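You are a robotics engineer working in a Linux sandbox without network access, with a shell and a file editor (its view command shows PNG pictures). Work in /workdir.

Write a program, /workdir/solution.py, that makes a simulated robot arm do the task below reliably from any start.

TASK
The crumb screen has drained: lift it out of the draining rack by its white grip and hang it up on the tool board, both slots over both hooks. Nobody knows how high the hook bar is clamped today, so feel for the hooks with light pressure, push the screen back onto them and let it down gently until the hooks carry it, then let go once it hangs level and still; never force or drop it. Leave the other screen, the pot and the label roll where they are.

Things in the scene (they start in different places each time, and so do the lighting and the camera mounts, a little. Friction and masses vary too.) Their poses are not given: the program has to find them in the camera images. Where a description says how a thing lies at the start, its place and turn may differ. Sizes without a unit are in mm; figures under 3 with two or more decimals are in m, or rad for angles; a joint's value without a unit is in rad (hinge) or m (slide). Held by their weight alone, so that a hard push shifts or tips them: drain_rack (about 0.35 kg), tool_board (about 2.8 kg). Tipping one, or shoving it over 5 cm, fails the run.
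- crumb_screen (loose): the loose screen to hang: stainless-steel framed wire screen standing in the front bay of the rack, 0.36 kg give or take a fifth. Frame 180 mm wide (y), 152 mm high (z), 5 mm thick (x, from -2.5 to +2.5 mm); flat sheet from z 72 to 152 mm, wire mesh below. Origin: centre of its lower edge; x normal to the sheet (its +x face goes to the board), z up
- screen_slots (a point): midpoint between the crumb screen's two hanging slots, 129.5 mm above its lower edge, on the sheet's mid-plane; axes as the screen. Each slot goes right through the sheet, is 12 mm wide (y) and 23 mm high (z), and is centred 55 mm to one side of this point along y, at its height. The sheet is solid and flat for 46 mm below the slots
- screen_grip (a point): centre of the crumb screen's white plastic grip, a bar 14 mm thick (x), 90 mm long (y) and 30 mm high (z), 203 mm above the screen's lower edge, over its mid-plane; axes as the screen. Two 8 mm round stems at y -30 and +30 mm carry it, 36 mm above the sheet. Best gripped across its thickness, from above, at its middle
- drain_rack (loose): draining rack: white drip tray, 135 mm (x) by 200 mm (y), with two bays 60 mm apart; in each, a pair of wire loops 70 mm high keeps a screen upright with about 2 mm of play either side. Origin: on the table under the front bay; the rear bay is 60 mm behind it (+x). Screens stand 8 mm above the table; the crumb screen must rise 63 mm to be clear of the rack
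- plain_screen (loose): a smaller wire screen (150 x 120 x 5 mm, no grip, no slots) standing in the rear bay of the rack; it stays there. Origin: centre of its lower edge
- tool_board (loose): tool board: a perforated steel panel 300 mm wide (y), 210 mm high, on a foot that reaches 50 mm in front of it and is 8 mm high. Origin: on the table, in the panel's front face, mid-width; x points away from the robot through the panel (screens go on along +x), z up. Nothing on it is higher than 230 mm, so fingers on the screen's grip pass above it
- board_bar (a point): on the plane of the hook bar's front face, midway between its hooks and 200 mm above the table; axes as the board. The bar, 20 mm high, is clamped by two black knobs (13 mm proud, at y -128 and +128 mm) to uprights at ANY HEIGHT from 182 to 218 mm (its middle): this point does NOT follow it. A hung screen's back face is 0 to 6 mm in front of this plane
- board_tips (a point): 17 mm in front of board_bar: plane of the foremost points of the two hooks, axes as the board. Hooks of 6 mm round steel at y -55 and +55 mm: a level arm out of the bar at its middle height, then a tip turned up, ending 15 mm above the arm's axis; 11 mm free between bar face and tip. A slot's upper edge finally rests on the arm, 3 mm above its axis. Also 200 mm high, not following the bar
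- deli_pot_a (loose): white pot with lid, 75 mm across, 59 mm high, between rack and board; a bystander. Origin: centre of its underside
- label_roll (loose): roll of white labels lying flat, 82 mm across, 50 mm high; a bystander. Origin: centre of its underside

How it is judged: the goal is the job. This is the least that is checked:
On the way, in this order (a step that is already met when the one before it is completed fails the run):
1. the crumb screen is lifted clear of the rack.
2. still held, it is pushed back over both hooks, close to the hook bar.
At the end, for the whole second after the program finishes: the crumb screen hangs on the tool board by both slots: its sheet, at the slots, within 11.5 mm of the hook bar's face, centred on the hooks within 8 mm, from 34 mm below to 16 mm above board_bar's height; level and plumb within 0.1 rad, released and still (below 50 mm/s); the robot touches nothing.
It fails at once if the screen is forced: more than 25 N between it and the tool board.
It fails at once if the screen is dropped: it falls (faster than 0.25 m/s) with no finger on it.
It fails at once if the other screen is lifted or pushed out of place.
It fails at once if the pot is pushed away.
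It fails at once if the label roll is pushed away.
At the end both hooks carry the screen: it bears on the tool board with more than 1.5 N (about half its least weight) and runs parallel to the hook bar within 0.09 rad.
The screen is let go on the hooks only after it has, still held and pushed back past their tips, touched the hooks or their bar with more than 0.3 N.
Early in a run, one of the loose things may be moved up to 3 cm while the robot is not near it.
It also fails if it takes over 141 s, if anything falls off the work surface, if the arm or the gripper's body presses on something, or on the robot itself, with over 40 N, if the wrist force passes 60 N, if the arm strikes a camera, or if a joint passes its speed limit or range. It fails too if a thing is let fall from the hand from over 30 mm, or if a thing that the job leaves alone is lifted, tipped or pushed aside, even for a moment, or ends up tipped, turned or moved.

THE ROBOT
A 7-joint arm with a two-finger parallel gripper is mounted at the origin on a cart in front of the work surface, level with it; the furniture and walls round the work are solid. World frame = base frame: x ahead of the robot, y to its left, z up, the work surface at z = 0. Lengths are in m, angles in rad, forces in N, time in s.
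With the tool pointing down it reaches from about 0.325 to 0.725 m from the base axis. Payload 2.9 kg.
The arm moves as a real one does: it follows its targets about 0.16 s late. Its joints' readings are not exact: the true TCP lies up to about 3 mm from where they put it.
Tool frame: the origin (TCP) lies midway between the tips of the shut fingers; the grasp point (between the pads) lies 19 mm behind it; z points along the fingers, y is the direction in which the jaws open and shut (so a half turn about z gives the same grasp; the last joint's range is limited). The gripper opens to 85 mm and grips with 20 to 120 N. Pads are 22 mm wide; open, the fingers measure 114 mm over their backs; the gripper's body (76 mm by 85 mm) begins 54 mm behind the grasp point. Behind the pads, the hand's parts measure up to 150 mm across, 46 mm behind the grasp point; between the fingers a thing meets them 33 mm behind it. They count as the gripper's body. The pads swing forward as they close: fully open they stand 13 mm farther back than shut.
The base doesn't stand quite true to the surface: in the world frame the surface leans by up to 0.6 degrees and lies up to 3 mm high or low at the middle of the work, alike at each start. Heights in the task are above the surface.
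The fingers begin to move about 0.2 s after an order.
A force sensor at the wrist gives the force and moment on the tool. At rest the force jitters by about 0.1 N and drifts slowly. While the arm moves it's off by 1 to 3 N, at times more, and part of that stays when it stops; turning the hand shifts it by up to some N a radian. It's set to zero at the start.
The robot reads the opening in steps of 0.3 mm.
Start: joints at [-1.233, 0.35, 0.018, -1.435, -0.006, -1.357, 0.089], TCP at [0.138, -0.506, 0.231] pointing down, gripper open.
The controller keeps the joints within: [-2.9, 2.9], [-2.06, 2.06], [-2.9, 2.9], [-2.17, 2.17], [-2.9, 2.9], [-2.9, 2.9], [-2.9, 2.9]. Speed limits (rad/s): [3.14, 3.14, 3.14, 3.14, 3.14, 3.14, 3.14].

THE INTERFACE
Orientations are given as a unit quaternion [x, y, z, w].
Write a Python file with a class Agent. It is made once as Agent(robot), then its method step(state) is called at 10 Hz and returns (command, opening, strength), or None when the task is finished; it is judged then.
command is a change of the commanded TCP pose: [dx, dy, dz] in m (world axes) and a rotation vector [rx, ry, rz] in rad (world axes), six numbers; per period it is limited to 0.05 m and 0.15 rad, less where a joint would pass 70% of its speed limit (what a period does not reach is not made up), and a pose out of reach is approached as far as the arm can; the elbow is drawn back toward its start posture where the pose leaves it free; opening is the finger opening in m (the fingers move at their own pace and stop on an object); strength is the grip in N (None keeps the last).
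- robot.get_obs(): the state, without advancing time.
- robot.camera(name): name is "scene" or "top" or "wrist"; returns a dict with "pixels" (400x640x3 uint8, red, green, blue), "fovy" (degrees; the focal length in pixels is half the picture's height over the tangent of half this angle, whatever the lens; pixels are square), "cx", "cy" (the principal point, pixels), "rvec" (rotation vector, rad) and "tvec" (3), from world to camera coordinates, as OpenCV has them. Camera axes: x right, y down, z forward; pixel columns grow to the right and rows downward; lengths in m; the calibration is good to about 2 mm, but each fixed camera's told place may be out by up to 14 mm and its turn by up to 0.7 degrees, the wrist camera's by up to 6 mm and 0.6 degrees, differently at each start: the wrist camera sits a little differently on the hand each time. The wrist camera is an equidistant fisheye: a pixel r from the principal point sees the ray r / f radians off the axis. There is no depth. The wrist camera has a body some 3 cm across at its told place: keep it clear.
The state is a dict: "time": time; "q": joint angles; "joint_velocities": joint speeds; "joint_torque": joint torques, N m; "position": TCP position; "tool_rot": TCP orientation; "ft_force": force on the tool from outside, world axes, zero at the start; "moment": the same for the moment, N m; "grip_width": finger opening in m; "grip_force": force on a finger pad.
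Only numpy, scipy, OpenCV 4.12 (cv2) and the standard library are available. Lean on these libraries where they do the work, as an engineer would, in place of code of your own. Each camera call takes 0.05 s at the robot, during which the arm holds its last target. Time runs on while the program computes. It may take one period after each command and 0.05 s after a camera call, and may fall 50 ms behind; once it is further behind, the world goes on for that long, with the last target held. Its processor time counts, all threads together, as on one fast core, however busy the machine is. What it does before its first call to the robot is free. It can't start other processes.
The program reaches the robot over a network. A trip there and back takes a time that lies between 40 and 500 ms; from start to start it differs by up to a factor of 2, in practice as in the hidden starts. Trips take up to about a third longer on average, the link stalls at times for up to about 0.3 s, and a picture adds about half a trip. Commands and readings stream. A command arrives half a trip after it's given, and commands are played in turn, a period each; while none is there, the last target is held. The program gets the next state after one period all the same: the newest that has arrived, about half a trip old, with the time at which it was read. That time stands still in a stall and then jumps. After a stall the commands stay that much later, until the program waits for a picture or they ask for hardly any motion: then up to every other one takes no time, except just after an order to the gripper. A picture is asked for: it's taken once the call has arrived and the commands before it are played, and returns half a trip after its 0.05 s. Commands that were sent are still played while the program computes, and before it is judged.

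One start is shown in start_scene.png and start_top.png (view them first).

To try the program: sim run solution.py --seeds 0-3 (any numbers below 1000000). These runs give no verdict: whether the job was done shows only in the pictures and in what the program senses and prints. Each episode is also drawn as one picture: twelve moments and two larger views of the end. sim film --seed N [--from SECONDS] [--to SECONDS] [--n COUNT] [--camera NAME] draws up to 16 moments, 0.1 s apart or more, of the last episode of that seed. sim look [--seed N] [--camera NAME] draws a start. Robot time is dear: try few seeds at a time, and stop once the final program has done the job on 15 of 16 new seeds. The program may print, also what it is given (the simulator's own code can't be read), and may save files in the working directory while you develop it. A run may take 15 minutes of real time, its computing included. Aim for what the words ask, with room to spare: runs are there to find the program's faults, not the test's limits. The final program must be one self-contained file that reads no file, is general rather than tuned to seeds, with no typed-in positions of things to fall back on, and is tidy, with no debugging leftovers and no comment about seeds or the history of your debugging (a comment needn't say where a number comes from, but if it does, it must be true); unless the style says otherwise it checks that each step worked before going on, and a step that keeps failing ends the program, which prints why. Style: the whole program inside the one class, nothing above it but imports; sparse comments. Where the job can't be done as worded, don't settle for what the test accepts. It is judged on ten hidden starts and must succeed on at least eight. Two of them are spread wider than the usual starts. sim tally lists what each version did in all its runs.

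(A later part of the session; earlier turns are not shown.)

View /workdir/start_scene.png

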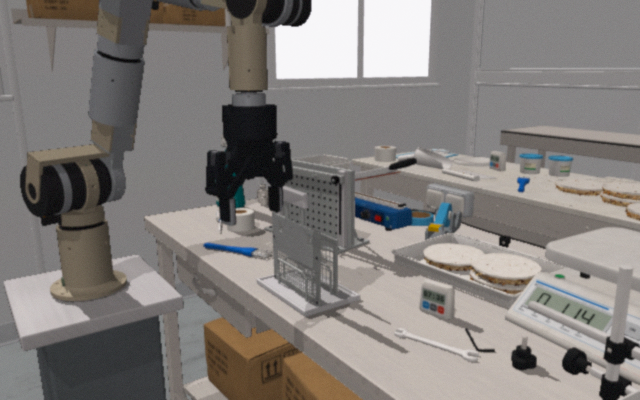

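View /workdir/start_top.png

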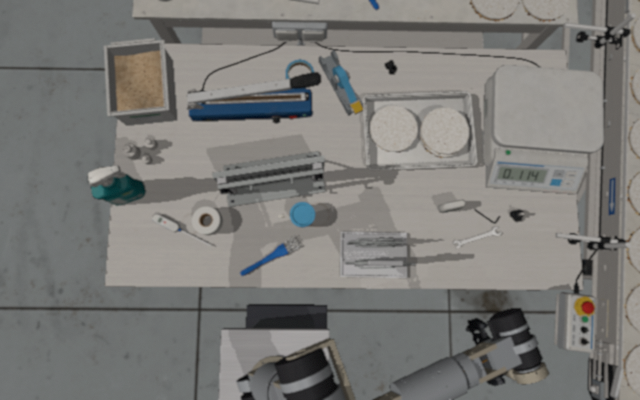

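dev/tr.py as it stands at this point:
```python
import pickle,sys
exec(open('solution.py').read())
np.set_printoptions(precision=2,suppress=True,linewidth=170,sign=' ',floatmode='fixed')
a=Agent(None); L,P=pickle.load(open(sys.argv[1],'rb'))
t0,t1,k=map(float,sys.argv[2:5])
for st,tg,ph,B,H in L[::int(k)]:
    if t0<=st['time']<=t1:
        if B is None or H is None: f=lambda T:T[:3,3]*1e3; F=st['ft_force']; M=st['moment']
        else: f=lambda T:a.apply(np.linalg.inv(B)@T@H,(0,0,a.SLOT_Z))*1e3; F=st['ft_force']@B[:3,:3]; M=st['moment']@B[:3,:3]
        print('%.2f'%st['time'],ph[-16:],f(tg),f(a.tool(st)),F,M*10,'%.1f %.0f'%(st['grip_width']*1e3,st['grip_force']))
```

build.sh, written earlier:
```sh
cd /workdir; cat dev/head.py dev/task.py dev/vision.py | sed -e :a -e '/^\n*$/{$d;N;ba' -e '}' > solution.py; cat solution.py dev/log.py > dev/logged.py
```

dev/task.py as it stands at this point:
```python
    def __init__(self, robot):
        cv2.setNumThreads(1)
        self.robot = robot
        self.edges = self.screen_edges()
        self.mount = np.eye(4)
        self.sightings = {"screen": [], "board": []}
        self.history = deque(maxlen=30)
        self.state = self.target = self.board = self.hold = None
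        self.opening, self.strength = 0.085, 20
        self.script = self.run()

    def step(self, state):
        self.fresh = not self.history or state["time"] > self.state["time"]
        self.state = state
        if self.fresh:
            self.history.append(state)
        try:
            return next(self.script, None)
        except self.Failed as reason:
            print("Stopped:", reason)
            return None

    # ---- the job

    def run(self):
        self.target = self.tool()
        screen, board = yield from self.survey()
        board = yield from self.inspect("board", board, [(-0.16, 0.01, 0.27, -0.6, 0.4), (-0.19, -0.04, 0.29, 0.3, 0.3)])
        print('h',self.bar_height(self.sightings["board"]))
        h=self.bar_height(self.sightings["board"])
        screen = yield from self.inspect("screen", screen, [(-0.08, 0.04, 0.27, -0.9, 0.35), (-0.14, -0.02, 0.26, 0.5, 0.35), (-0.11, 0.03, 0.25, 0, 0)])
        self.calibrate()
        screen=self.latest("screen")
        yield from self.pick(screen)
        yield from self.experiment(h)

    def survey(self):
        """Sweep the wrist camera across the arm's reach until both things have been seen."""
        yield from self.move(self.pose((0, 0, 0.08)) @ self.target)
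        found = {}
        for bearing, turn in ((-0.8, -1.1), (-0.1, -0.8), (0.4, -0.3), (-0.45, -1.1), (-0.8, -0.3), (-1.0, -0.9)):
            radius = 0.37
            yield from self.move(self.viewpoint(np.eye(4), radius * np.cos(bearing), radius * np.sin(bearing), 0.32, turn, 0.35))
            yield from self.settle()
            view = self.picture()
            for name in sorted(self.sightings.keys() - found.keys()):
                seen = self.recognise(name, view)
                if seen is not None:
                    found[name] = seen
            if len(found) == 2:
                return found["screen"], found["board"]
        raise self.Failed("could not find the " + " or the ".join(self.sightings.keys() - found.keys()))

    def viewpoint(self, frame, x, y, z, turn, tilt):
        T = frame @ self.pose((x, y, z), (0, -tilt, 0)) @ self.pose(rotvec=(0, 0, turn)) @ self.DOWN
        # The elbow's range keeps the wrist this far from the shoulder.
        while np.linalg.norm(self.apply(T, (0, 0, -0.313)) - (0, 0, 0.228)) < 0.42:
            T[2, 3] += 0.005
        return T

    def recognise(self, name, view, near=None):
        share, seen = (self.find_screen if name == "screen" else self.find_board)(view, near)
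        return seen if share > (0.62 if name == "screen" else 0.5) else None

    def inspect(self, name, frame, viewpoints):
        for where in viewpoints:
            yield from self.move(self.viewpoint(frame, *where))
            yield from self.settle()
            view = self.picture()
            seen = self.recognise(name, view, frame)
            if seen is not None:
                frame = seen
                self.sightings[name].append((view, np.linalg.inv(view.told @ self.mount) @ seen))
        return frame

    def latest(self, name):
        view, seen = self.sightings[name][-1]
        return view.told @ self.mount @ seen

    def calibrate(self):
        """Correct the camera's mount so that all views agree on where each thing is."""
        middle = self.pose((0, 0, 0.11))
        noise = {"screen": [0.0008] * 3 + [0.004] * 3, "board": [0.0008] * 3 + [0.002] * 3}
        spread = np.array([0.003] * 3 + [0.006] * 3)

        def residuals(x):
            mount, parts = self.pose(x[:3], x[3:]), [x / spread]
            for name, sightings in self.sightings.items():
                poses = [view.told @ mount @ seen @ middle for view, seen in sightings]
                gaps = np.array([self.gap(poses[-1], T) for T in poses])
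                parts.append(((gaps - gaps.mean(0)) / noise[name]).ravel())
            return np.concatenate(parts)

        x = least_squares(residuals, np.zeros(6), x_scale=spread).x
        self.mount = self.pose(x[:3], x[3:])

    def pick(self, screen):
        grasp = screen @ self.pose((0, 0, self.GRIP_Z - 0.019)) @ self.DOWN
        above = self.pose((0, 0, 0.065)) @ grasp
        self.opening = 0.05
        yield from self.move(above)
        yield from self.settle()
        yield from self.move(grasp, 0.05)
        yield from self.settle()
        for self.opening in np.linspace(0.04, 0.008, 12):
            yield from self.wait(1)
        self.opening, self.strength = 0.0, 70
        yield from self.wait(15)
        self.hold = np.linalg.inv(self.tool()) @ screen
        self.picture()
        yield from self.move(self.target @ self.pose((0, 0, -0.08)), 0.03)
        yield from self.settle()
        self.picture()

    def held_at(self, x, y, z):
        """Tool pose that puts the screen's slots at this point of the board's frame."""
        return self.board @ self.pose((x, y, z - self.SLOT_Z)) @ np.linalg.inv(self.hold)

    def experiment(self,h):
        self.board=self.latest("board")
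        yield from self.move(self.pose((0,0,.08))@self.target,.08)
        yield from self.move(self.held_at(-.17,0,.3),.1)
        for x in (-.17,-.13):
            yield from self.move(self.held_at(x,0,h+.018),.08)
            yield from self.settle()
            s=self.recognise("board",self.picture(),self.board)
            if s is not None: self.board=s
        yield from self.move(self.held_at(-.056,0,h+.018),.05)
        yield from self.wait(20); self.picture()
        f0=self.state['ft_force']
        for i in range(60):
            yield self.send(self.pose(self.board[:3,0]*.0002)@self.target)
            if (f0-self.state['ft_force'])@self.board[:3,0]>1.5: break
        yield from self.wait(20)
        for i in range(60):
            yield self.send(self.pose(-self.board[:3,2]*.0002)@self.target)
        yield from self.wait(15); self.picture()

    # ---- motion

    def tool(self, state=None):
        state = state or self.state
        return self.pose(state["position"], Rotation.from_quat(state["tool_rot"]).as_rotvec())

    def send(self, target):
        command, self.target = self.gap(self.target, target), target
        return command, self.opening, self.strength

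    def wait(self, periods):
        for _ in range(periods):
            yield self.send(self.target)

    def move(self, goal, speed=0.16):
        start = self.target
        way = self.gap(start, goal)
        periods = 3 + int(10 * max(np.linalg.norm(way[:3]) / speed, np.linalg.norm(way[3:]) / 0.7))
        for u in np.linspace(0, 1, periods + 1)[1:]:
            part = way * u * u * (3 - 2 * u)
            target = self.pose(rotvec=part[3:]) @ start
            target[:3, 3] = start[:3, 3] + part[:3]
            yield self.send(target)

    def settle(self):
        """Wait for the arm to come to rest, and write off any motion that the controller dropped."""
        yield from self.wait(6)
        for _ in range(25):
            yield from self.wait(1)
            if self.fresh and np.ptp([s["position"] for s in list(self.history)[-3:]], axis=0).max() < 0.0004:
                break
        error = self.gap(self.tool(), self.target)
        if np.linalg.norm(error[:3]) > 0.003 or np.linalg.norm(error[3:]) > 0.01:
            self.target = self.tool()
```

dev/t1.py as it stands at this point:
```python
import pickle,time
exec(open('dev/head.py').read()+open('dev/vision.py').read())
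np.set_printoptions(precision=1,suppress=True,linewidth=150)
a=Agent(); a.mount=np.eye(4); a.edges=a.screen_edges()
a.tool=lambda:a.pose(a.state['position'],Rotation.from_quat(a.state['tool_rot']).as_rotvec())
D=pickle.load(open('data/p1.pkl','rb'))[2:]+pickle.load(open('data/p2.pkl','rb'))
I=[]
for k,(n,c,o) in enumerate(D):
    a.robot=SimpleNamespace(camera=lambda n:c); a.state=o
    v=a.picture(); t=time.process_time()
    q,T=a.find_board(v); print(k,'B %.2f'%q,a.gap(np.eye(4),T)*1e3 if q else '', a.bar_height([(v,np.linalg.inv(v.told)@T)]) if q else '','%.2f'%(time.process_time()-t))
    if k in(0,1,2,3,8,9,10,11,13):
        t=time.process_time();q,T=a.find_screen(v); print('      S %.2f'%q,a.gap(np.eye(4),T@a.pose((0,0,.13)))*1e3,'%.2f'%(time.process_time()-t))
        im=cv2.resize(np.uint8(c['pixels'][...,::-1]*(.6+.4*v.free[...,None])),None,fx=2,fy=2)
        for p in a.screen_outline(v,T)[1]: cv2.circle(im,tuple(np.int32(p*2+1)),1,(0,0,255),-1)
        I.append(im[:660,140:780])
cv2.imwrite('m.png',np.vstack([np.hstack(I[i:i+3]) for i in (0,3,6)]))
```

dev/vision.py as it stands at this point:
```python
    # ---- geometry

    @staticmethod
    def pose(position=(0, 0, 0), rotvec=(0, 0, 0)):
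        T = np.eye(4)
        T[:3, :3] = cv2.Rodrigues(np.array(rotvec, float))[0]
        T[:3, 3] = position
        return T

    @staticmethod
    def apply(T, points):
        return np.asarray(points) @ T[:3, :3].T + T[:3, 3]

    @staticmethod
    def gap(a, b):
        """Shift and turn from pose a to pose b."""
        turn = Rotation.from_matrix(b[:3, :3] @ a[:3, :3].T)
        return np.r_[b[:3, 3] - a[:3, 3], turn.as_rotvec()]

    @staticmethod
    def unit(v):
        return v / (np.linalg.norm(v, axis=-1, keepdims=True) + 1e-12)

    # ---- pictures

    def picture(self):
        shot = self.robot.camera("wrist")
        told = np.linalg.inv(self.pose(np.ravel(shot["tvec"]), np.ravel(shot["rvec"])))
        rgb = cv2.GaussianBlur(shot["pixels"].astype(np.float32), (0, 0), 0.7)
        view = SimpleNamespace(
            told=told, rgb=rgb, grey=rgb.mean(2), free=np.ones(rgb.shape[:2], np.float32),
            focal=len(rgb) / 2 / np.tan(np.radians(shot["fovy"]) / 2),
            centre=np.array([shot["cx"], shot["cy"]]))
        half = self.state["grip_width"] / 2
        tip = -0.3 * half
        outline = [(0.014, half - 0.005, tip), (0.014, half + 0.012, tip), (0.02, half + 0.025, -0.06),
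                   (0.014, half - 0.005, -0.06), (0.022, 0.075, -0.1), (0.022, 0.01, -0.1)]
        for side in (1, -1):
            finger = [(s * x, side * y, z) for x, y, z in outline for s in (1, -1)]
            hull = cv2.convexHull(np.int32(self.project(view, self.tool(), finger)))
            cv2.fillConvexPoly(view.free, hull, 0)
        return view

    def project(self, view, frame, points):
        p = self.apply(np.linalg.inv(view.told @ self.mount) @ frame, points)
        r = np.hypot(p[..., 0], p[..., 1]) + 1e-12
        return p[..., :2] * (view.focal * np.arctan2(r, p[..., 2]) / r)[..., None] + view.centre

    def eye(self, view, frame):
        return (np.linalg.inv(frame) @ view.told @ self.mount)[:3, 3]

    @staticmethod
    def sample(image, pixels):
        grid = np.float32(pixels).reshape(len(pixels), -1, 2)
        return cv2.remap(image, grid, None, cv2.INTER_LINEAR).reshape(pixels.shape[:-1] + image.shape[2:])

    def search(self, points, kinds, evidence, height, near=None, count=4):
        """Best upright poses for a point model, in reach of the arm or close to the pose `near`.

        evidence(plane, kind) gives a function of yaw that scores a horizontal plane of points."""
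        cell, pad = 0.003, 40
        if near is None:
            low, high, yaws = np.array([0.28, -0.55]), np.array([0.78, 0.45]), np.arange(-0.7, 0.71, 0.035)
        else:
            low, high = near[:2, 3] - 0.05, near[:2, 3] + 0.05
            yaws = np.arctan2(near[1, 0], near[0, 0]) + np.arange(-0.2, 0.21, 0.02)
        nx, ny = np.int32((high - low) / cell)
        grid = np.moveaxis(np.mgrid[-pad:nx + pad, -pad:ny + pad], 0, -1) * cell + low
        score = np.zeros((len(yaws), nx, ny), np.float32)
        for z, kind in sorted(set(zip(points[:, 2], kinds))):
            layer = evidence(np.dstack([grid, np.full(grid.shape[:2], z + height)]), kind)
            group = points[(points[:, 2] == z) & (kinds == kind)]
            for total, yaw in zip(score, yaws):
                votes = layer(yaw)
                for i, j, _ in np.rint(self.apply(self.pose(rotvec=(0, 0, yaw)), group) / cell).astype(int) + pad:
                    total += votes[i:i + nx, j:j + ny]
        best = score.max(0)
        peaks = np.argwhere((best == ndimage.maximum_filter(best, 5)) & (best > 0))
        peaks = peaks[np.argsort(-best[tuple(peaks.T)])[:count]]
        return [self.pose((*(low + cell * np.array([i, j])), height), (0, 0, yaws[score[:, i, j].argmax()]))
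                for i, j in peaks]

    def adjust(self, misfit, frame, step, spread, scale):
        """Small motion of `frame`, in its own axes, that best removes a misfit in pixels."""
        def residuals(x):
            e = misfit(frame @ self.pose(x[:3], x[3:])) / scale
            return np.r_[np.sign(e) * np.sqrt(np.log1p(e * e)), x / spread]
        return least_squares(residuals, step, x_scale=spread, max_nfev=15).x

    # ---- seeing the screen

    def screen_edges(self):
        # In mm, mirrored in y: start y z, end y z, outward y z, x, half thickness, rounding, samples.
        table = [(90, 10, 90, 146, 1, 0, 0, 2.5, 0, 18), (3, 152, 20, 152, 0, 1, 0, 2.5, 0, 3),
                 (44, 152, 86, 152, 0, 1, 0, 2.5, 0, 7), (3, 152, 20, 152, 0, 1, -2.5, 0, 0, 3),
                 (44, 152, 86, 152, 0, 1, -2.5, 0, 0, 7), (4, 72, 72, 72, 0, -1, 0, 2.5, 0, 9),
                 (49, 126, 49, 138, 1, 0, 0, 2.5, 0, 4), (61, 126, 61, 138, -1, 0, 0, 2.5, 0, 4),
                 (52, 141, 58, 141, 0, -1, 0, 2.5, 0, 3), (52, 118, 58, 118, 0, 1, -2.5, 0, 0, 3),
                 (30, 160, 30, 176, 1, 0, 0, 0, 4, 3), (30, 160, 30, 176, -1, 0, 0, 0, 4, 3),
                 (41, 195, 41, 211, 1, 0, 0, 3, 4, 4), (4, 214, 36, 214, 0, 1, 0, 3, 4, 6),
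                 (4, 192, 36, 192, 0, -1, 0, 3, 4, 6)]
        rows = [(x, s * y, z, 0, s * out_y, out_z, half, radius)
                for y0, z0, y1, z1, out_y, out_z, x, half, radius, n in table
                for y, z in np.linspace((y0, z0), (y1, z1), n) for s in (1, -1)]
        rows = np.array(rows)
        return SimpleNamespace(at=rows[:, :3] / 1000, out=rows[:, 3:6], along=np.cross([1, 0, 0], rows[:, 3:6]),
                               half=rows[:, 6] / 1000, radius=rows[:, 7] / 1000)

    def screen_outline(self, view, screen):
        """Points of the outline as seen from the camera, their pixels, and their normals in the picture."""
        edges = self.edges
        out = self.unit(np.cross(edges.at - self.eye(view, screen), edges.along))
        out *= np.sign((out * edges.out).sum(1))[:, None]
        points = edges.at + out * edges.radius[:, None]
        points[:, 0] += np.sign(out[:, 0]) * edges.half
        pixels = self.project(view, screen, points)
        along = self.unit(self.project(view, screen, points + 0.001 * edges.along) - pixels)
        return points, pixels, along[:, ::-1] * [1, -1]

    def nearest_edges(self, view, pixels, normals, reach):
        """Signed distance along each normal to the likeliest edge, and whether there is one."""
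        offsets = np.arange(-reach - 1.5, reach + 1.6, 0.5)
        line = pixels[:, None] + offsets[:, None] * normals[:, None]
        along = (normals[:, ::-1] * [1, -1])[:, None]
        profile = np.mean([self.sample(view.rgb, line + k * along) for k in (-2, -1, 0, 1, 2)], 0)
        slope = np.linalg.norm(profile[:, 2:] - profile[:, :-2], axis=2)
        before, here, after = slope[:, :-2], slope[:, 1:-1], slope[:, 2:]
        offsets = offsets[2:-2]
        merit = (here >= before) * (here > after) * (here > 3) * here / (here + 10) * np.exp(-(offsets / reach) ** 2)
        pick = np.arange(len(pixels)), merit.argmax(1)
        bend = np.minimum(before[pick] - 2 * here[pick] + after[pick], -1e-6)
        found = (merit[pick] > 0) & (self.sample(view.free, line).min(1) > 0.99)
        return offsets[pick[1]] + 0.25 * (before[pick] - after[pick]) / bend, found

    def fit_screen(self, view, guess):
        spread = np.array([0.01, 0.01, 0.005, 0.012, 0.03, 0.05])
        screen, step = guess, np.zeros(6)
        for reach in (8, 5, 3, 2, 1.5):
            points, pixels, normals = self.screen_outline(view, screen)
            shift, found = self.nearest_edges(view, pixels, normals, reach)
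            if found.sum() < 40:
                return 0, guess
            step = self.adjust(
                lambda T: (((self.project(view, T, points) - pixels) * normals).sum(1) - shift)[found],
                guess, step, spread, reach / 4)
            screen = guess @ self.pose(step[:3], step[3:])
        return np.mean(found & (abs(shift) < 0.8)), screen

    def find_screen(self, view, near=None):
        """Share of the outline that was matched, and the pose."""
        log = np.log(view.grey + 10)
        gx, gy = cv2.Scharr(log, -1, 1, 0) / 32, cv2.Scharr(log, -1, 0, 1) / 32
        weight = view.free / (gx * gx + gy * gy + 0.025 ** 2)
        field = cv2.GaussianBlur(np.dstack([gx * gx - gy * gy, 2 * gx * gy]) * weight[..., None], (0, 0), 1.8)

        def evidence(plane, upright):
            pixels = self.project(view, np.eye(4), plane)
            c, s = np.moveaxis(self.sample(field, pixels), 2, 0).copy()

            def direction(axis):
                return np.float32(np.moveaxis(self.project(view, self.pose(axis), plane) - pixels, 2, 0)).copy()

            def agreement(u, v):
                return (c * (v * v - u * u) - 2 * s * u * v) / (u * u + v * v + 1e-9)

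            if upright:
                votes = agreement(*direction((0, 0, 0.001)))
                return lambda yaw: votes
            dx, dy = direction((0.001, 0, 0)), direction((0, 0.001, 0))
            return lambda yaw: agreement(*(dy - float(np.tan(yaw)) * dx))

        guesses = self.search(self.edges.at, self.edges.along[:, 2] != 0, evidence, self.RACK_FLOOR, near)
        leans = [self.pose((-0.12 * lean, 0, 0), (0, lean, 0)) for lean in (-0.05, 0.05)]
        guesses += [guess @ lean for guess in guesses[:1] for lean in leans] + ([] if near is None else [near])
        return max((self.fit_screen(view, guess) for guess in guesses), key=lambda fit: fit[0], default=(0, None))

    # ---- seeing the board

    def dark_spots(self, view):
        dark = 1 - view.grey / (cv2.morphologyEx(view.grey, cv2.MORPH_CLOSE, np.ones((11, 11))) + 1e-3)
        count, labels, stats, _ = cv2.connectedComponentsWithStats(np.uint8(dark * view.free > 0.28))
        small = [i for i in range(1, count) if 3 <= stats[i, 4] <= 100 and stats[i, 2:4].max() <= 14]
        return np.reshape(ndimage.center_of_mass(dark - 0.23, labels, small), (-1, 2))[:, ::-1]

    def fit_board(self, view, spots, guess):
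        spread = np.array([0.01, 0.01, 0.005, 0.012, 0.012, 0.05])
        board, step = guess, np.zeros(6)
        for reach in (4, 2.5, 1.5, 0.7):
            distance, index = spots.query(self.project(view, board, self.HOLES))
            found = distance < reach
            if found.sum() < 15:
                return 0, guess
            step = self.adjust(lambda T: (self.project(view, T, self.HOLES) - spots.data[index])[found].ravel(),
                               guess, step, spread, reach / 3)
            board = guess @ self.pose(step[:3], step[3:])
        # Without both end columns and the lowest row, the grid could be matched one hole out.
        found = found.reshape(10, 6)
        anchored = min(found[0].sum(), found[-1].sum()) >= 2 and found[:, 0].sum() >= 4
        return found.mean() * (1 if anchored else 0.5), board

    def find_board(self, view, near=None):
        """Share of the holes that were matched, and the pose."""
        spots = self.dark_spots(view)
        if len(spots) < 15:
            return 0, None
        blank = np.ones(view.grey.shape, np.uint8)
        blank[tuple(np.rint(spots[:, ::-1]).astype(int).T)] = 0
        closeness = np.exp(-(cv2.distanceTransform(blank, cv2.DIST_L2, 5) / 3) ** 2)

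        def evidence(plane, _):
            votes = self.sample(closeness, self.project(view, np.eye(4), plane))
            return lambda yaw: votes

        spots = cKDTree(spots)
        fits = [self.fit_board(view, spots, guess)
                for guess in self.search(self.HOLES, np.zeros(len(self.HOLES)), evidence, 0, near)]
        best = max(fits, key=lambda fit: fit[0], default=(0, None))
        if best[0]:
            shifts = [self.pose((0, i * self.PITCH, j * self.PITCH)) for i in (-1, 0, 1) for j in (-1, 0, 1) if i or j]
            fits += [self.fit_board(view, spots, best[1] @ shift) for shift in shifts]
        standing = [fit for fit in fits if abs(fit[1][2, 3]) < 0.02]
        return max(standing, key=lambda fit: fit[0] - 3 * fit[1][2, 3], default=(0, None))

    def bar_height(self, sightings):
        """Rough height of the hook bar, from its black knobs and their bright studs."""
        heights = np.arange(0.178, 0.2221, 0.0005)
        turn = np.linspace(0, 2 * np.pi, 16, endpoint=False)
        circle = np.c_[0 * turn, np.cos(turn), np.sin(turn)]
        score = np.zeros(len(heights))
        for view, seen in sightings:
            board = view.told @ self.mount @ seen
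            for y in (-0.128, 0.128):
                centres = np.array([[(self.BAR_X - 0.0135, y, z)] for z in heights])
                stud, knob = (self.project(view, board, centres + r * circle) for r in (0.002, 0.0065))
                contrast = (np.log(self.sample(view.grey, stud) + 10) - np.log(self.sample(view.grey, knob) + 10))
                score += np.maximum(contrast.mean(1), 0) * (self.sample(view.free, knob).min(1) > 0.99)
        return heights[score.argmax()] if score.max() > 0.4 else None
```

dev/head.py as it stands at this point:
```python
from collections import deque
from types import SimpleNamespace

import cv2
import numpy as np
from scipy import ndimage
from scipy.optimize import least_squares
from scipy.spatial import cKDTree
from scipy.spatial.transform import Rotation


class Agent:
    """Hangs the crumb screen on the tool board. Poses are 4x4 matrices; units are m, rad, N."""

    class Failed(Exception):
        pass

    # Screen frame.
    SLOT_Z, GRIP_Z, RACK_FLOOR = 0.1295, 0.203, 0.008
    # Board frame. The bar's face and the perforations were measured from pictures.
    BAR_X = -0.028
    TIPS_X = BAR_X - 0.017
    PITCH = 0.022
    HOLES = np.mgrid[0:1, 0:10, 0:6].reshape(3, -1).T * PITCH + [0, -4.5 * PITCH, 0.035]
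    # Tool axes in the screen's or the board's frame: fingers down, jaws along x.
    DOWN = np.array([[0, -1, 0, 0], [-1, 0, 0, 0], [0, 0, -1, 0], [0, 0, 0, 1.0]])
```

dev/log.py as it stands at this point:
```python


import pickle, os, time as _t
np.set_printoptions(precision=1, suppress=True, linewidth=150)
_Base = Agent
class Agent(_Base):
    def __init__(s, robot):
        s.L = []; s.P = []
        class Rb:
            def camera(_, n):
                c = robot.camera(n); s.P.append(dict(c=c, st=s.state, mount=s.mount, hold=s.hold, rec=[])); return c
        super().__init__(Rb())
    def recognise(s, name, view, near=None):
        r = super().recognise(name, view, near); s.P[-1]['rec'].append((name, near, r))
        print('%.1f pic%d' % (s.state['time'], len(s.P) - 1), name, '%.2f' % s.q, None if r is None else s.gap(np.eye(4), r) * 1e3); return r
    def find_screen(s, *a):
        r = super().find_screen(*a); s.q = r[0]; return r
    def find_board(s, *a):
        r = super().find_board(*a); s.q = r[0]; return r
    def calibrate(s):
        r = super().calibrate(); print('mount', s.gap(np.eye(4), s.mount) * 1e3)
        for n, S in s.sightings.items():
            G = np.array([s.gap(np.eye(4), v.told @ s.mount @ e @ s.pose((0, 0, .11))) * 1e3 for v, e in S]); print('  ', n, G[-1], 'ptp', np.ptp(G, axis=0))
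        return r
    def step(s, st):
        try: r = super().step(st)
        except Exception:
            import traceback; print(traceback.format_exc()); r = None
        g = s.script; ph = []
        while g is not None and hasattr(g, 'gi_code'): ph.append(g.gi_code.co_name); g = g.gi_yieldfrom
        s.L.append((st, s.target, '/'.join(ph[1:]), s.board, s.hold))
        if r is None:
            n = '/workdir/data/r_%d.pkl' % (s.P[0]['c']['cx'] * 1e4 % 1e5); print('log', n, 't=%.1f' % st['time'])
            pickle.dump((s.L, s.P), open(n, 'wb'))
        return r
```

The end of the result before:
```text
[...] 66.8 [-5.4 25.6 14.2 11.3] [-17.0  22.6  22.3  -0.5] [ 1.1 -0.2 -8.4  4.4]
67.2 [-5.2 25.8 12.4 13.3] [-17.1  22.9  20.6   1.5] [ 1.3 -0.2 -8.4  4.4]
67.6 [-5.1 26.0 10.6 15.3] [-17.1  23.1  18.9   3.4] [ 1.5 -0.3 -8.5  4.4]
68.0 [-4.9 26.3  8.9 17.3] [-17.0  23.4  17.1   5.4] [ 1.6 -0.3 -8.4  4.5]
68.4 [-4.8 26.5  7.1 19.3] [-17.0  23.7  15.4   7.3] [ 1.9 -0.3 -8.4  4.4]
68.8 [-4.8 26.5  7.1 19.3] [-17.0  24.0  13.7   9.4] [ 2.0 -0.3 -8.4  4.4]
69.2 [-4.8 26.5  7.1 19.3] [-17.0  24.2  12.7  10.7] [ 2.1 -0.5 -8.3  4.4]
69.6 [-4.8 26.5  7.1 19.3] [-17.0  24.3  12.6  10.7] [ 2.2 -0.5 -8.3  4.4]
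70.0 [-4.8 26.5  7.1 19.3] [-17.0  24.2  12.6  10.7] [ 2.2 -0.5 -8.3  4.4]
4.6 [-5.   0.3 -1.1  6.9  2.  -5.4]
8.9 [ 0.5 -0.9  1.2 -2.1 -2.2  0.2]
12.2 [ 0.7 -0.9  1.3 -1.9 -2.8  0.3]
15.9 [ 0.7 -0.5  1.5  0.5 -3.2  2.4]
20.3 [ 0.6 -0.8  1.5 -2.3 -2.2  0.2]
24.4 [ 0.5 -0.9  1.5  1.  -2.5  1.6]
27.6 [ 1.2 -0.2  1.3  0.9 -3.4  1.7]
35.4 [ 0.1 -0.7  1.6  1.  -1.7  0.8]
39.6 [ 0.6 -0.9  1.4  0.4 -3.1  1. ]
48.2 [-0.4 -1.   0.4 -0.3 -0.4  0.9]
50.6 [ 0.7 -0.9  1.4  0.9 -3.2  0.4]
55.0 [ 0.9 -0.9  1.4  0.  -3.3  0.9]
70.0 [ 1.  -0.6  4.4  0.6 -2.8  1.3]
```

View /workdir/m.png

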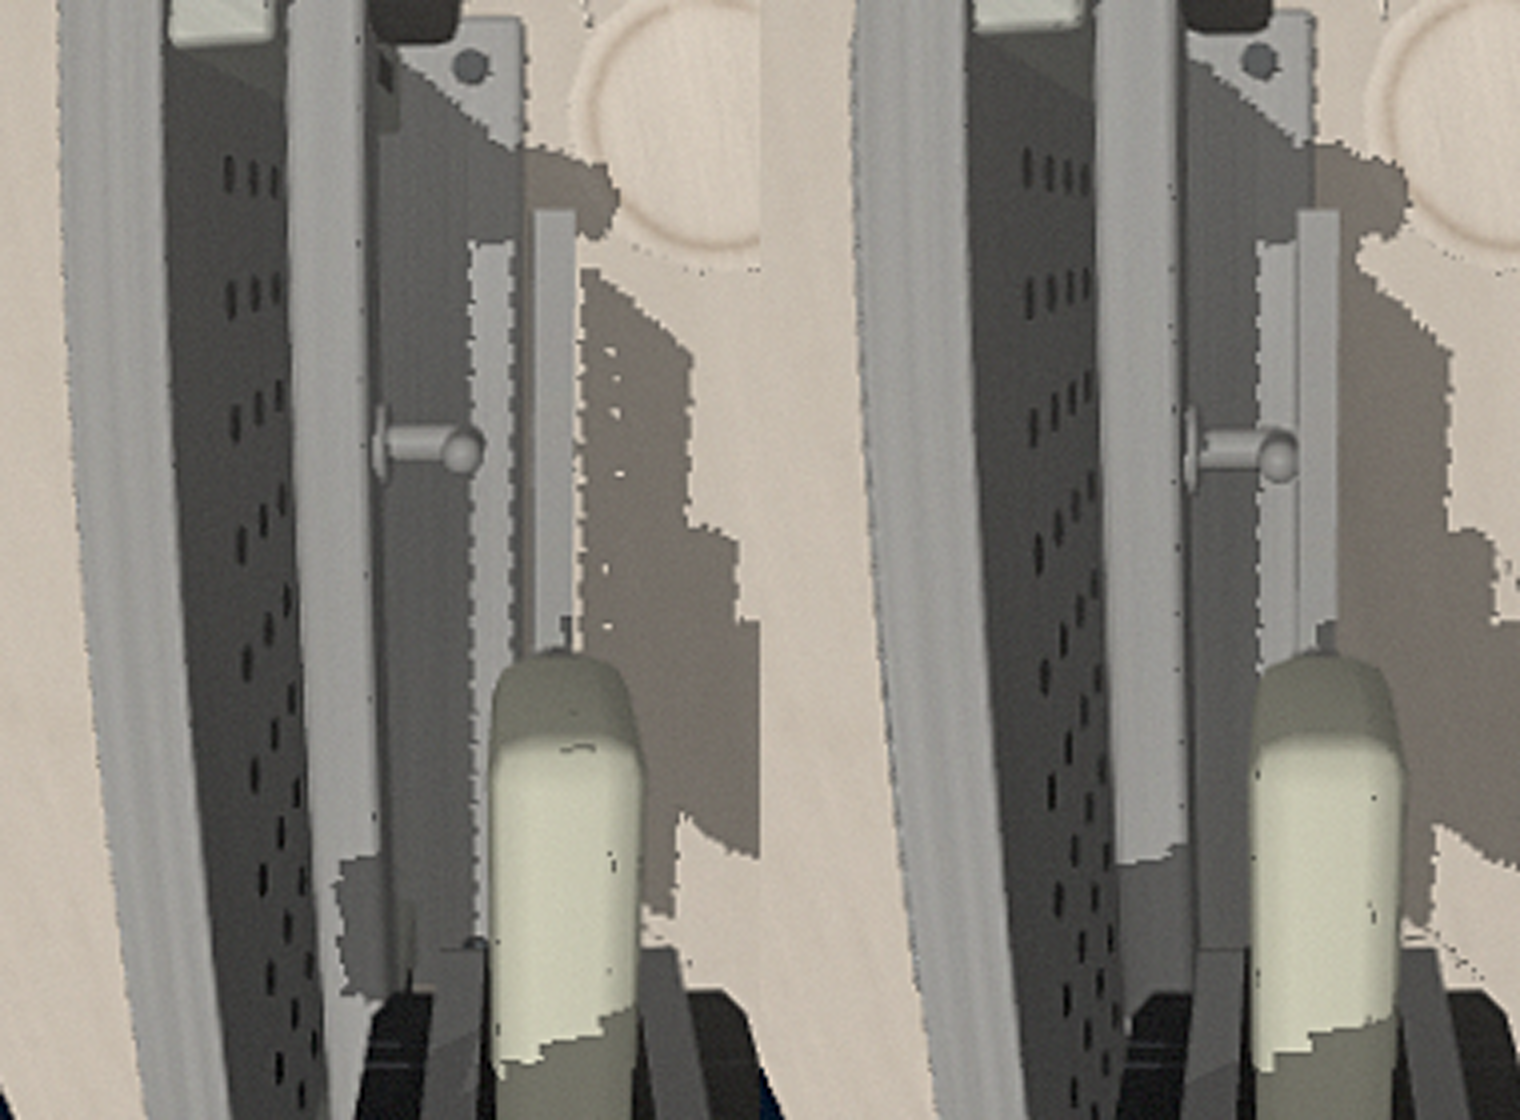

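```bash
cd /workdir; cat > dev/task.py <<'E'
    def __init__(self, robot):
        cv2.setNumThreads(1)
        self.robot = robot
        self.edges = self.screen_edges()
        self.mount = np.eye(4)
        self.sightings = {"screen": [], "board": []}
        self.history = deque(maxlen=10)
        self.state = self.fresh = self.target = self.board = self.hold = self.weight = None
        self.tare = np.zeros(3)
        self.opening, self.strength = 0.085, 20
        self.script = self.run()

    def step(self, state):
        self.fresh = not self.history or state["time"] > self.state["time"]
        self.state = state
        if self.fresh:
            self.history.append(state)
        try:
            return next(self.script, None)
        except self.Failed as reason:
            print("Stopped:", reason)
            return None

    # ---- the job

    def run(self):
        self.target = self.tool()
        screen, board = yield from self.survey()
        yield from self.inspect("board", board, 2, [
            (-0.16, 0.01, 0.27, -0.6, 0.4), (-0.19, -0.04, 0.28, 0.3, 0.3),
            (-0.2, 0, 0.27, -0.2, 0.3), (-0.16, -0.05, 0.27, -0.6, 0.4)])
        yield from self.inspect("screen", screen, 3, [
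            (-0.08, 0.04, 0.27, -0.9, 0.35), (-0.14, -0.02, 0.26, 0.5, 0.35), (-0.12, 0.03, 0.25, 0, 0),
            (-0.11, 0.02, 0.26, -0.4, 0.3), (-0.14, 0, 0.26, 0, 0.2)])
        self.calibrate()
        self.board = self.latest("board")
        screen = yield from self.grasp()
        yield from self.lift(screen)
        yield from self.carry()
        yield from self.hang()
        yield from self.release()
        print("The screen hangs on both hooks.")

    def survey(self):
        """Sweep the wrist camera across the arm's reach until both things have been seen."""
        yield from self.move(self.pose((0, 0, 0.08)) @ self.target)
        found = {}
        for bearing, radius, turn in ((-0.68, 0.42, -1.0), (-0.05, 0.39, -0.7), (0.4, 0.39, -0.3),
                                      (0.1, 0.48, -0.6), (-0.5, 0.33, -1.0), (-0.9, 0.38, -0.4)):
            x, y = radius * np.cos(bearing), radius * np.sin(bearing)
            view = yield from self.look_from(self.viewpoint(np.eye(4), x, y, 0.32, turn, 0.38))
            for name in sorted(self.sightings.keys() - found.keys()):
                seen = self.recognise(name, view)
                if seen is not None:
                    found[name] = seen
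            if len(found) == 2:
                return found["screen"], found["board"]
        raise self.Failed("could not find the " + " or the ".join(self.sightings.keys() - found.keys()))

    def inspect(self, name, frame, wanted, viewpoints):
        self.sightings[name] = sightings = []
        for where in viewpoints:
            view = yield from self.look_from(self.viewpoint(frame, *where))
            seen = self.recognise(name, view, frame)
            if seen is None:
                seen = self.recognise(name, view)
            if seen is not None:
                frame = seen
                sightings.append((view, np.linalg.inv(view.told @ self.mount) @ seen))
            if len(sightings) == wanted:
                return
        if len(sightings) < min(wanted, 2):
            raise self.Failed(f"could not make out the {name} from close by")

    def grasp(self):
        for _ in range(2):
            screen = self.latest("screen")
            grasp = screen @ self.pose((0, 0, self.GRIP_Z - 0.019)) @ self.DOWN
            above = self.pose((0, 0, 0.065)) @ grasp
            self.opening, self.strength = 0.05, 20
            yield from self.move(above)
            yield from self.settle()
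            self.tare = self.mean_force(4)
            if (yield from self.move(grasp, 0.04, limit=8)):
                yield from self.settle()
                yield from self.work_fingers(0.006)
                self.opening, self.strength = 0, 40
                yield from self.wait(12)
                if 0.011 < self.state["grip_width"] < 0.017 and self.state["grip_force"] > 10:
                    # The pads square and centre the grip; its place along them stays as it was seen.
                    _, y, z = self.apply(np.linalg.inv(screen), self.state["position"])
                    self.hold = np.linalg.inv(self.pose((0, y, z)) @ self.DOWN)
                    return screen
                yield from self.work_fingers(0.05)
            print("Missed the grip.")
            yield from self.move(above, 0.05)
            yield from self.inspect("screen", screen, 1, [(-0.12, 0.03, 0.25, 0, 0), (-0.11, 0.02, 0.26, -0.4, 0.3)])
        raise self.Failed("could not take hold of the grip")

    def lift(self, screen):
        up = self.board[:3, 2]
        pivot = self.pose((0, 0, 0.03))
        upright = screen @ pivot @ self.pose(rotvec=(0, screen[:3, 0] @ up, 0)) @ np.linalg.inv(pivot)
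        yield from self.move(upright @ np.linalg.inv(screen) @ self.target, 0.02)
        if not (yield from self.move(self.pose(0.075 * up) @ self.target, 0.03, limit=12)):
            raise self.Failed("the screen is caught in the rack")
        yield from self.move(self.pose(0.075 * up) @ self.target, 0.1)
        yield from self.settle()
        self.weight = -self.force(4)[2]
        if not 2 < self.weight < 5.5:
            raise self.Failed(f"the hand carries {self.weight:.1f} N, which is not the screen's weight")

    def carry(self):
        x, y, z = self.slots(self.target)
        if x > -0.12:
            yield from self.move(self.held_at(-0.13, y, z), 0.1)
        yield from self.move(self.held_at(-0.17, 0, z), 0.12)

    def hang(self):
        seen = self.bar_height(self.sightings["board"])
        low, high = (0.182, 0.218) if seen is None else (seen - 0.004, seen + 0.004)
        for side in (0, 0.003, -0.003):
            yield from self.sight_board()
            entry = yield from self.feel_for_hooks(side, low, high)
            if entry is not None and (yield from self.push_back(entry)):
                if (yield from self.let_down(entry)):
                    return
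                yield from self.move(self.held_at(*self.slots(self.target)[:2], entry[2]), 0.008)
            print("The slots did not take the hooks.")
            if not (yield from self.move(self.held_at(-0.06, *self.slots(self.target)[1:]), 0.008, limit=9)):
                raise self.Failed("the screen is caught on the hooks")
            if self.state["time"] > 105:
                break
            low, high = low - 0.002, high + 0.002
        raise self.Failed("could not get the screen onto the hooks")

    def sight_board(self):
        for x, y in ((-0.17, 0), (-0.19, 0.02), (-0.15, -0.02)):
            view = yield from self.look_from(self.held_at(x, y, 0.215), 0.1)
            seen = self.recognise("board", view, self.board)
            if seen is not None:
                self.board = seen
                return
        raise self.Failed("lost sight of the board")

    def feel_for_hooks(self, side, low, high):
        """Slide the sheet down the hook tips until it gives. Returns where the slots face the hooks."""
        x, top = self.TIPS_X - 0.0025 - 0.003, max(high + 0.025, low + 0.05)
        while top > high + 0.02 and self.stretch(self.held_at(x + 0.006, side, top)) > 0.795:
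            top -= 0.002
        yield from self.move(self.held_at(x - 0.006, side, top), 0.08)
        if not (yield from self.move(self.held_at(x, side, top), 0.01, limit=5)):
            return None
        yield from self.settle()
        self.tare = self.mean_force(4)
        tips = None
        for _ in range(300):
            here, pressure = self.slots(), -self.force()[0]
            # The sheet leaves the hooks' elbows when the slots' middle is about 10 mm above the bar's.
            bar = here[2] - 0.01
            if pressure > 7 or bar < low or (tips is None and bar < high):
                return None
            if pressure > 0.9:
                tips = here[0] - pressure / self.STIFFNESS
            elif tips is not None and pressure < 0.6 and bar < high:
                return np.array([tips, side, bar + 0.0062])
            # Closing in while already sinking means that no joint reverses, and sticks, in contact.
            if tips is None:
                yield self.creep(0.0005, 0, -min(0.003, (top - high - 0.012) / 11))
            else:
                yield self.creep(0.00017 * (2 - pressure), 0, -0.005 if bar > high + 0.004 else -0.0025)
        return None

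    def push_back(self, entry):
        yield from self.move(self.held_at(*entry), 0.005)
        yield from self.wait(6)
        for _ in range(150):
            force = self.force()
            depth = self.slots()[0] - entry[0]
            if depth > 0.0138 or np.linalg.norm(force) > 3.5:
                break
            rubbing = force - np.clip(force, -0.6, 0.6)
            left = entry[0] + 0.0147 - self.slots(self.target)[0]
            speed = 0 if force[0] < -1.5 else 0.0015 if depth < 0.003 else 0.005
            yield self.creep(min(speed, left / self.PERIOD), *(0.0005 * rubbing[1:]))
        return self.slots()[0] - entry[0] > 0.012

    def let_down(self, entry):
        """Lower the screen until the hooks have taken over its weight and it is still."""
        resting = entry[2] - 0.0145
        for _ in range(200):
            above = self.slots()[2] - resting
            if above < -0.005:
                return False
            if self.force()[2] < 0.5 * self.weight:
                early = self.slots(self.target)[2] > resting + 0.003
                yield self.creep(0, 0, -0.006 if early else -0.0012)
                continue
            yield from self.rest()
            if self.force(4)[2] > 0.7 * self.weight:
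                return above < 0.005
        return False

    def release(self):
        hung = self.tool() @ self.hold
        self.strength = 20
        yield from self.work_fingers(0.04)
        yield from self.wait(8)
        if self.state["grip_width"] < 0.025:
            raise self.Failed("the fingers did not open")
        if not (yield from self.move(self.pose((0, 0, 0.025)) @ self.target, 0.04, limit=8)):
            raise self.Failed("the hand is caught on the screen")
        # Leaving along the grip needs no height, which the arm may not have at full stretch.
        yield from self.move(self.viewpoint(hung, 0, -0.075 * np.sign(hung[:3, 1] @ hung[:3, 3]), 0.235, 0, 0), 0.08)
        yield from self.move(self.pose(-0.08 * hung[:3, 0]) @ self.target)
        for where in ((-0.14, 0.02, 0.23, -0.3, 0.3), (-0.15, 0, 0.23, 0.3, 0.2)):
            view = yield from self.look_from(self.viewpoint(hung, *where))
            screen = self.recognise("screen", view, hung)
            if screen is not None:
                slots = self.pose((0, 0, self.SLOT_Z))
                moved = self.gap(hung @ slots, screen @ slots)
                if np.linalg.norm(moved[:3]) < 0.008 and np.linalg.norm(moved[3:]) < 0.08:
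                    return
        raise self.Failed("let go on the hooks, but could not see the screen hanging level")

    # ---- sensing and moving

    def tool(self):
        return self.pose(self.state["position"], Rotation.from_quat(self.state["tool_rot"]).as_rotvec())

    def slots(self, tool=None):
        """Where the held screen's slots are, in the board's frame."""
        tool = self.tool() if tool is None else tool
        return self.apply(np.linalg.inv(self.board) @ tool @ self.hold, (0, 0, self.SLOT_Z))

    def held_at(self, x, y, z):
        return self.board @ self.pose((x, y, z - self.SLOT_Z)) @ np.linalg.inv(self.hold)

    def mean_force(self, samples):
        return np.mean([state["ft_force"] for state in list(self.history)[-samples:]], 0)

    def force(self, samples=2):
        """Force since the last tare, in the board's axes."""
        return (self.mean_force(samples) - self.tare) @ self.board[:3, :3]

    def stretch(self, tool):
        """Distance from the arm's shoulder to its wrist."""
        return np.linalg.norm(self.apply(tool, (0, 0, -0.313)) - (0, 0, 0.228))

    def viewpoint(self, frame, x, y, z, turn, tilt):
        T = frame @ self.pose((x, y, z), (0, -tilt, 0)) @ self.pose(rotvec=(0, 0, turn)) @ self.DOWN
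        T[:2, 3] *= max(1, 0.31 / np.hypot(*T[:2, 3]))
        while self.stretch(T) < 0.42:
            T[2, 3] += 0.005
        return T

    def send(self, target):
        command, self.target = self.gap(self.target, target), target
        return command, self.opening, self.strength

    def wait(self, periods):
        for _ in range(periods):
            yield self.send(self.target)

    def creep(self, *velocity):
        """One period at a velocity in the board's axes; none while the link is stalled."""
        return self.send(self.pose(self.board[:3, :3] @ velocity * self.PERIOD * self.fresh) @ self.target)

    def move(self, goal, speed=0.16, limit=np.inf):
        """Straight move that gives up, returning False, if the force changes by more than `limit`."""
        start, force = self.target, self.mean_force(2)
        way = self.gap(start, goal)
        duration = max(np.linalg.norm(way[:3]) / speed, np.linalg.norm(way[3:]) / 0.7)
        for u in np.linspace(0, 1, 4 + int(duration / self.PERIOD))[1:]:
            if np.linalg.norm(self.mean_force(2) - force) > limit:
                return False
            part = way * u * u * (3 - 2 * u)
            target = self.pose(rotvec=part[3:]) @ start
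            target[:3, 3] = start[:3, 3] + part[:3]
            yield self.send(target)
        return True

    def work_fingers(self, opening):
        for width in np.linspace(self.state["grip_width"], opening, 14):
            self.opening = width
            yield self.send(self.target)

    def rest(self):
        since = self.state["time"]
        for _ in range(30):
            yield self.send(self.target)
            drift = np.ptp([state["position"] for state in list(self.history)[-3:]], axis=0).max()
            if self.state["time"] > since + 0.8 and drift < 0.0003:
                return

    def settle(self):
        """Come to rest in free space, and write off any motion that the controller dropped."""
        yield from self.rest()
        if np.linalg.norm(self.gap(self.target, self.tool())[:3]) > 0.002:
            yield from self.rest()
            self.target = self.tool()
        error = 0.4 * self.gap(self.target, self.tool())
        position = self.target[:3, 3] + error[:3]
        self.target = self.pose(rotvec=error[3:]) @ self.target
        self.target[:3, 3] = position

    def look_from(self, tool, speed=0.16):
        yield from self.move(tool, speed)
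        yield from self.settle()
        return self.picture()

E
python3 - <<'E'
s=open('dev/vision.py').read()
s=s.replace('''    def search(self''','''    def recognise(self, name, view, near=None):
        find, enough = (self.find_screen, 0.6) if name == "screen" else (self.find_board, 0.35)
        share, seen = find(view, near)
        return seen if share > enough else None

    def latest(self, name):
        view, seen = self.sightings[name][-1]
        return view.told @ self.mount @ seen

    def calibrate(self):
        """Correct the camera's mount so that all views agree on where each thing is."""
        middle = self.pose((0, 0, 0.11))
        noise = {"screen": [0.0008] * 3 + [0.003, 0.008, 0.003], "board": [0.0008] * 3 + [0.002] * 3}
        spread = np.array([0.003] * 3 + [0.006] * 3)

        def residuals(x):
            mount, parts = self.pose(x[:3], x[3:]), [x / spread]
            for name, sightings in self.sightings.items():
                poses = [view.told @ mount @ seen @ middle for view, seen in sightings]
                gaps = np.array([self.gap(poses[-1], T) for T in poses])
                parts.append(((gaps - gaps.mean(0)) / noise[name]).ravel())
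            return np.concatenate(parts)

        x = least_squares(residuals, np.zeros(6), x_scale=spread, loss="cauchy", f_scale=2).x
        self.mount = self.pose(x[:3], x[3:])

    def search(self''')
s=s.replace("(1 if anchored else 0.5)","(1 if anchored else 0.3)")
s=s.replace('''        guesses = self.search(self.edges.at, self.edges.along[:, 2] != 0, evidence, self.RACK_FLOOR, near)''','''        height = self.RACK_FLOOR if near is None else near[2, 3]
        guesses = self.search(self.edges.at, self.edges.along[:, 2] != 0, evidence, height, near)''')
s=s.replace('''            if found.sum() < 40:''','''            if found.sum() < 40 or self.eye(view, screen)[0] > -0.05:''')
open('dev/vision.py','w').write(s)
s=open('dev/head.py').read()
s=s.replace("    # Screen frame.\n","    PERIOD = 0.1\n    STIFFNESS = 5000  # N/m, of the held screen pressed at its slots\n    # Screen frame.\n")
open('dev/head.py','w').write(s)
s=open('dev/log.py').read()
s=s.replace("    def step(s, st):",'''    def bar_height(s, *a):
        r = super().bar_height(*a); print('bar', r, 'weight', s.weight); return r
    def feel_for_hooks(s, *a):
        r = yield from super().feel_for_hooks(*a); print('%.1f entry' % s.state['time'], None if r is None else (r - [0, 0, .006]) * 1e3); return r
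    def let_down(s, e):
        r = yield from super().let_down(e); print('%.1f down' % s.state['time'], r, (s.slots() + [0, 0, .0085]) * 1e3, s.force(), s.state['moment'] * 10); return r
    def step(s, st):''')
s=s.replace("            pickle.dump(",'''            for k in ('grasp', 'lift', 'feel', 'push', 'let_down', 'release'):
                F = np.array([l[0]['ft_force'] for l in s.L if k in l[2]])
                if len(F): print('   F', k, F.min(0), F.max(0), end=';')
            pickle.dump(''')
s=s.replace("        print('%.1f pic%d' % (s.state['time'], len(s.P) - 1), name, '%.2f' % s.q, None if r is None else s.gap(np.eye(4), r) * 1e3); return r","        print('%d%s:%.2f' % (len(s.P) - 1, name[0], s.q), end=' '); return r")
open('dev/log.py','w').write(s)
E
sh dev/build.sh; sim run dev/logged.py --seeds 1;  sim run dev/logged.py --seeds 23
```

```text
seed 1: ran (95.54 s, 2.61 s of it while the program computed)
  peaks (forces smoothed over 0.04 s; joint_speed as a share of its limit): {'wrist_N': 10.77, 'joint_speed': 0.36}
  printed:
    0b:0.17 0s:0.89 1b:1.00 2b:1.00 3b:0.90 4s:0.88 5s:0.92 6s:0.86 mount [ 3.  -1.  -1.8  2.1  2.8  1.8]
       screen [ 487.8 -366.4  113.5   10.9    0.9  -57. ] ptp [ 0.4  1.   2.1  0.6 14.5  1.7]
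       board [ 613.9  -17.5  107.4   13.4   -1.8 -176.5] ptp [0.3 0.3 0.4 0.1 0.5 0.4]
    bar 0.1935 weight 4.071078890655128
    7b:0.82 67.5 entry [-47.4   0.  194. ]
    81.8 down True [-32.5  -0.3 191.4] [-1.7 -0.6 10.3] [-1.2  4.2  0. ]
    8s:0.52 9s:0.77 The screen hangs on both hooks.
    log /workdir/data/r_10103.pkl t=93.1
       F grasp [-0.8 -0.5 -0.4] [0.4 0.5 3. ];   F lift [-0.3 -1.6 -4.3] [ 1.8  0.8 11.1];   F feel [-5.  -0.4 -4.1] [ 0.4  1.  -2.1];   F push [-0.7 -0.3 -3.9] [ 0.4  0.4 -3.3];   F let_down [-1.8 -0.8 -3.9] [0.2 0.6 6.5];   F release [-1.8 -1.2 -0.4] [1.2 1.1 6.6];
seed 1 drawn, picture: /workdir/pics/film_5_1.png
1 run
seed 23: ran (93.03 s, 2.28 s of it while the program computed)
  peaks (forces smoothed over 0.04 s; joint_speed as a share of its limit): {'wrist_N': 5.9, 'joint_speed': 0.65}
  printed:
    0b:0.00 0s:0.89 1b:1.00 2b:1.00 3b:0.98 4s:0.92 5s:0.93 6s:0.87 mount [-0.3 -0.3  1.   5.1 -5.9 -2.6]
       screen [ 412.3 -311.8  116.    12.1  -12.6   75.7] ptp [0.6 0.7 1.2 2.7 8.  1.3]
       board [ 639.4  150.7  109.    16.7   -0.8 -164.4] ptp [0.  0.6 1.3 1.9 1.9 0.3]
    bar 0.20750000000000002 weight 3.2433040526958545
    7b:0.98 68.7 entry [-47.    0.  208.3]
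    82.3 down True [-31.9   0.2 206.4] [-1.4 -0.8  8. ] [-0.4  3.2  0.2]
    8s:0.70 The screen hangs on both hooks.
    log /workdir/data/r_10103.pkl t=90.6
       F grasp [-1.  -0.8 -2.9] [1.  1.1 1.3];   F lift [-1.3 -0.7 -3.7] [ 0.7  0.4 -2.2];   F feel [-3.7 -1.  -3.3] [ 0.5  0.7 -2. ];   F push [-0.7 -0.5 -3.5] [ 0.3  0.2 -2.9];   F let_down [-1.6 -0.8 -3.4] [0.3 0.1 5.2];   F release [-1.7 -1.4 -1.3] [1.4 1.  5.3];
seed 23 drawn, picture: /workdir/pics/film_6_23.png
1 run
```

View /workdir/pics/film_6_23.png

```bash
cd /workdir; cp data/r_10103.pkl data/s23.pkl; python3 dev/tr.py data/s23.pkl 52 86 3 | cut -c1-130
```

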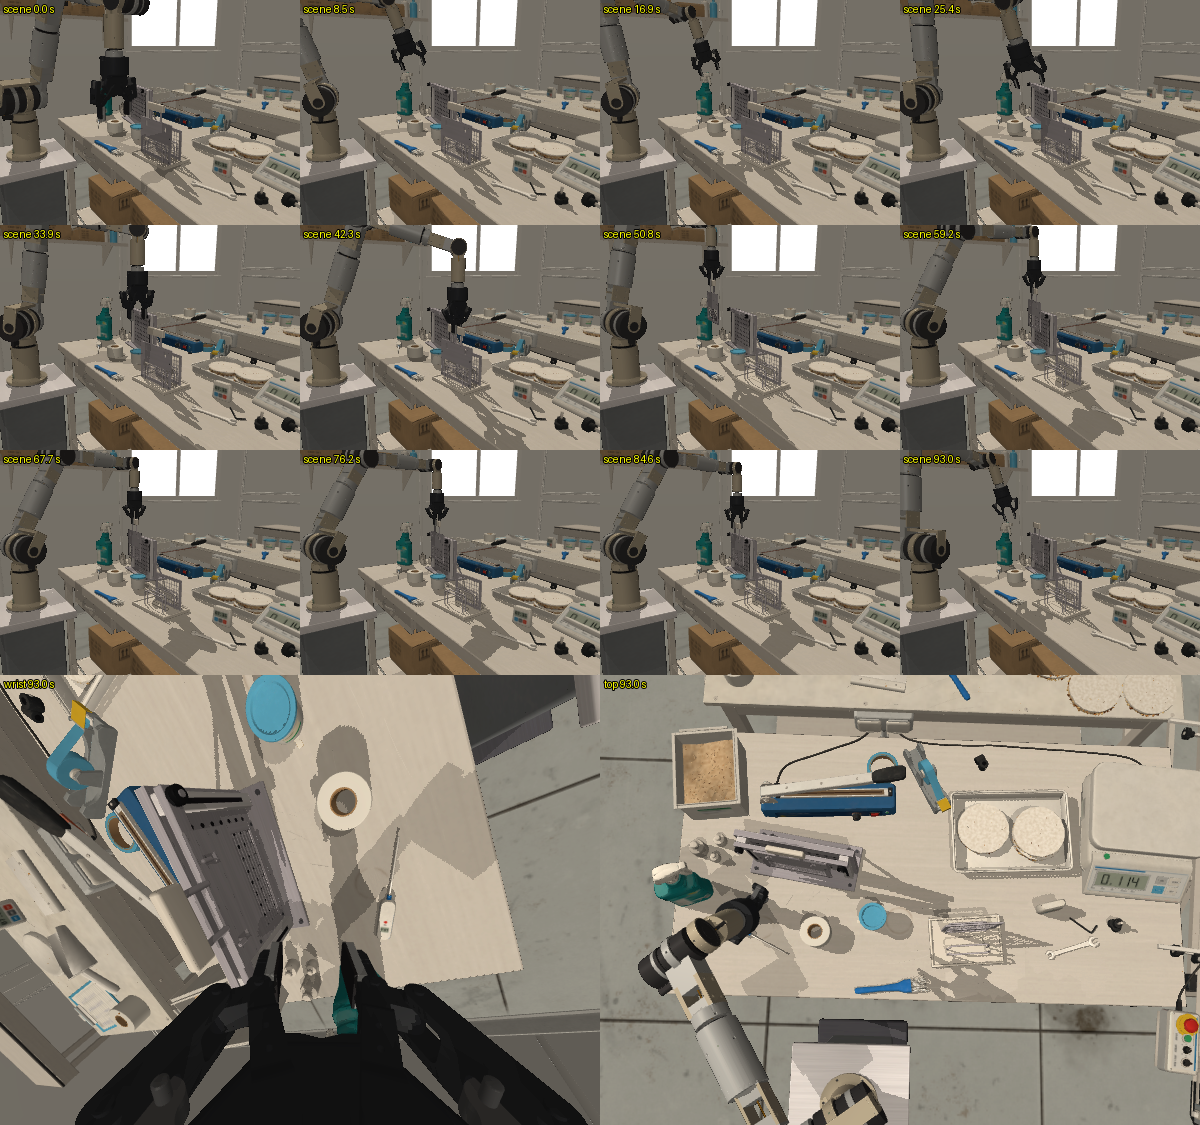

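```text
Traceback (most recent call last):
  File "/workdir/dev/tr.py", line 10, in <module>
    print('%.2f'%st['time'],ph[-16:],f(tg),f(a.tool(st)),F,M*10,'%.1f %.0f'%(st['grip_width']*1e3,st['grip_force']))
                                             ~~~~~~^^^^
TypeError: Agent.tool() takes 1 positional argument but 2 were given
```

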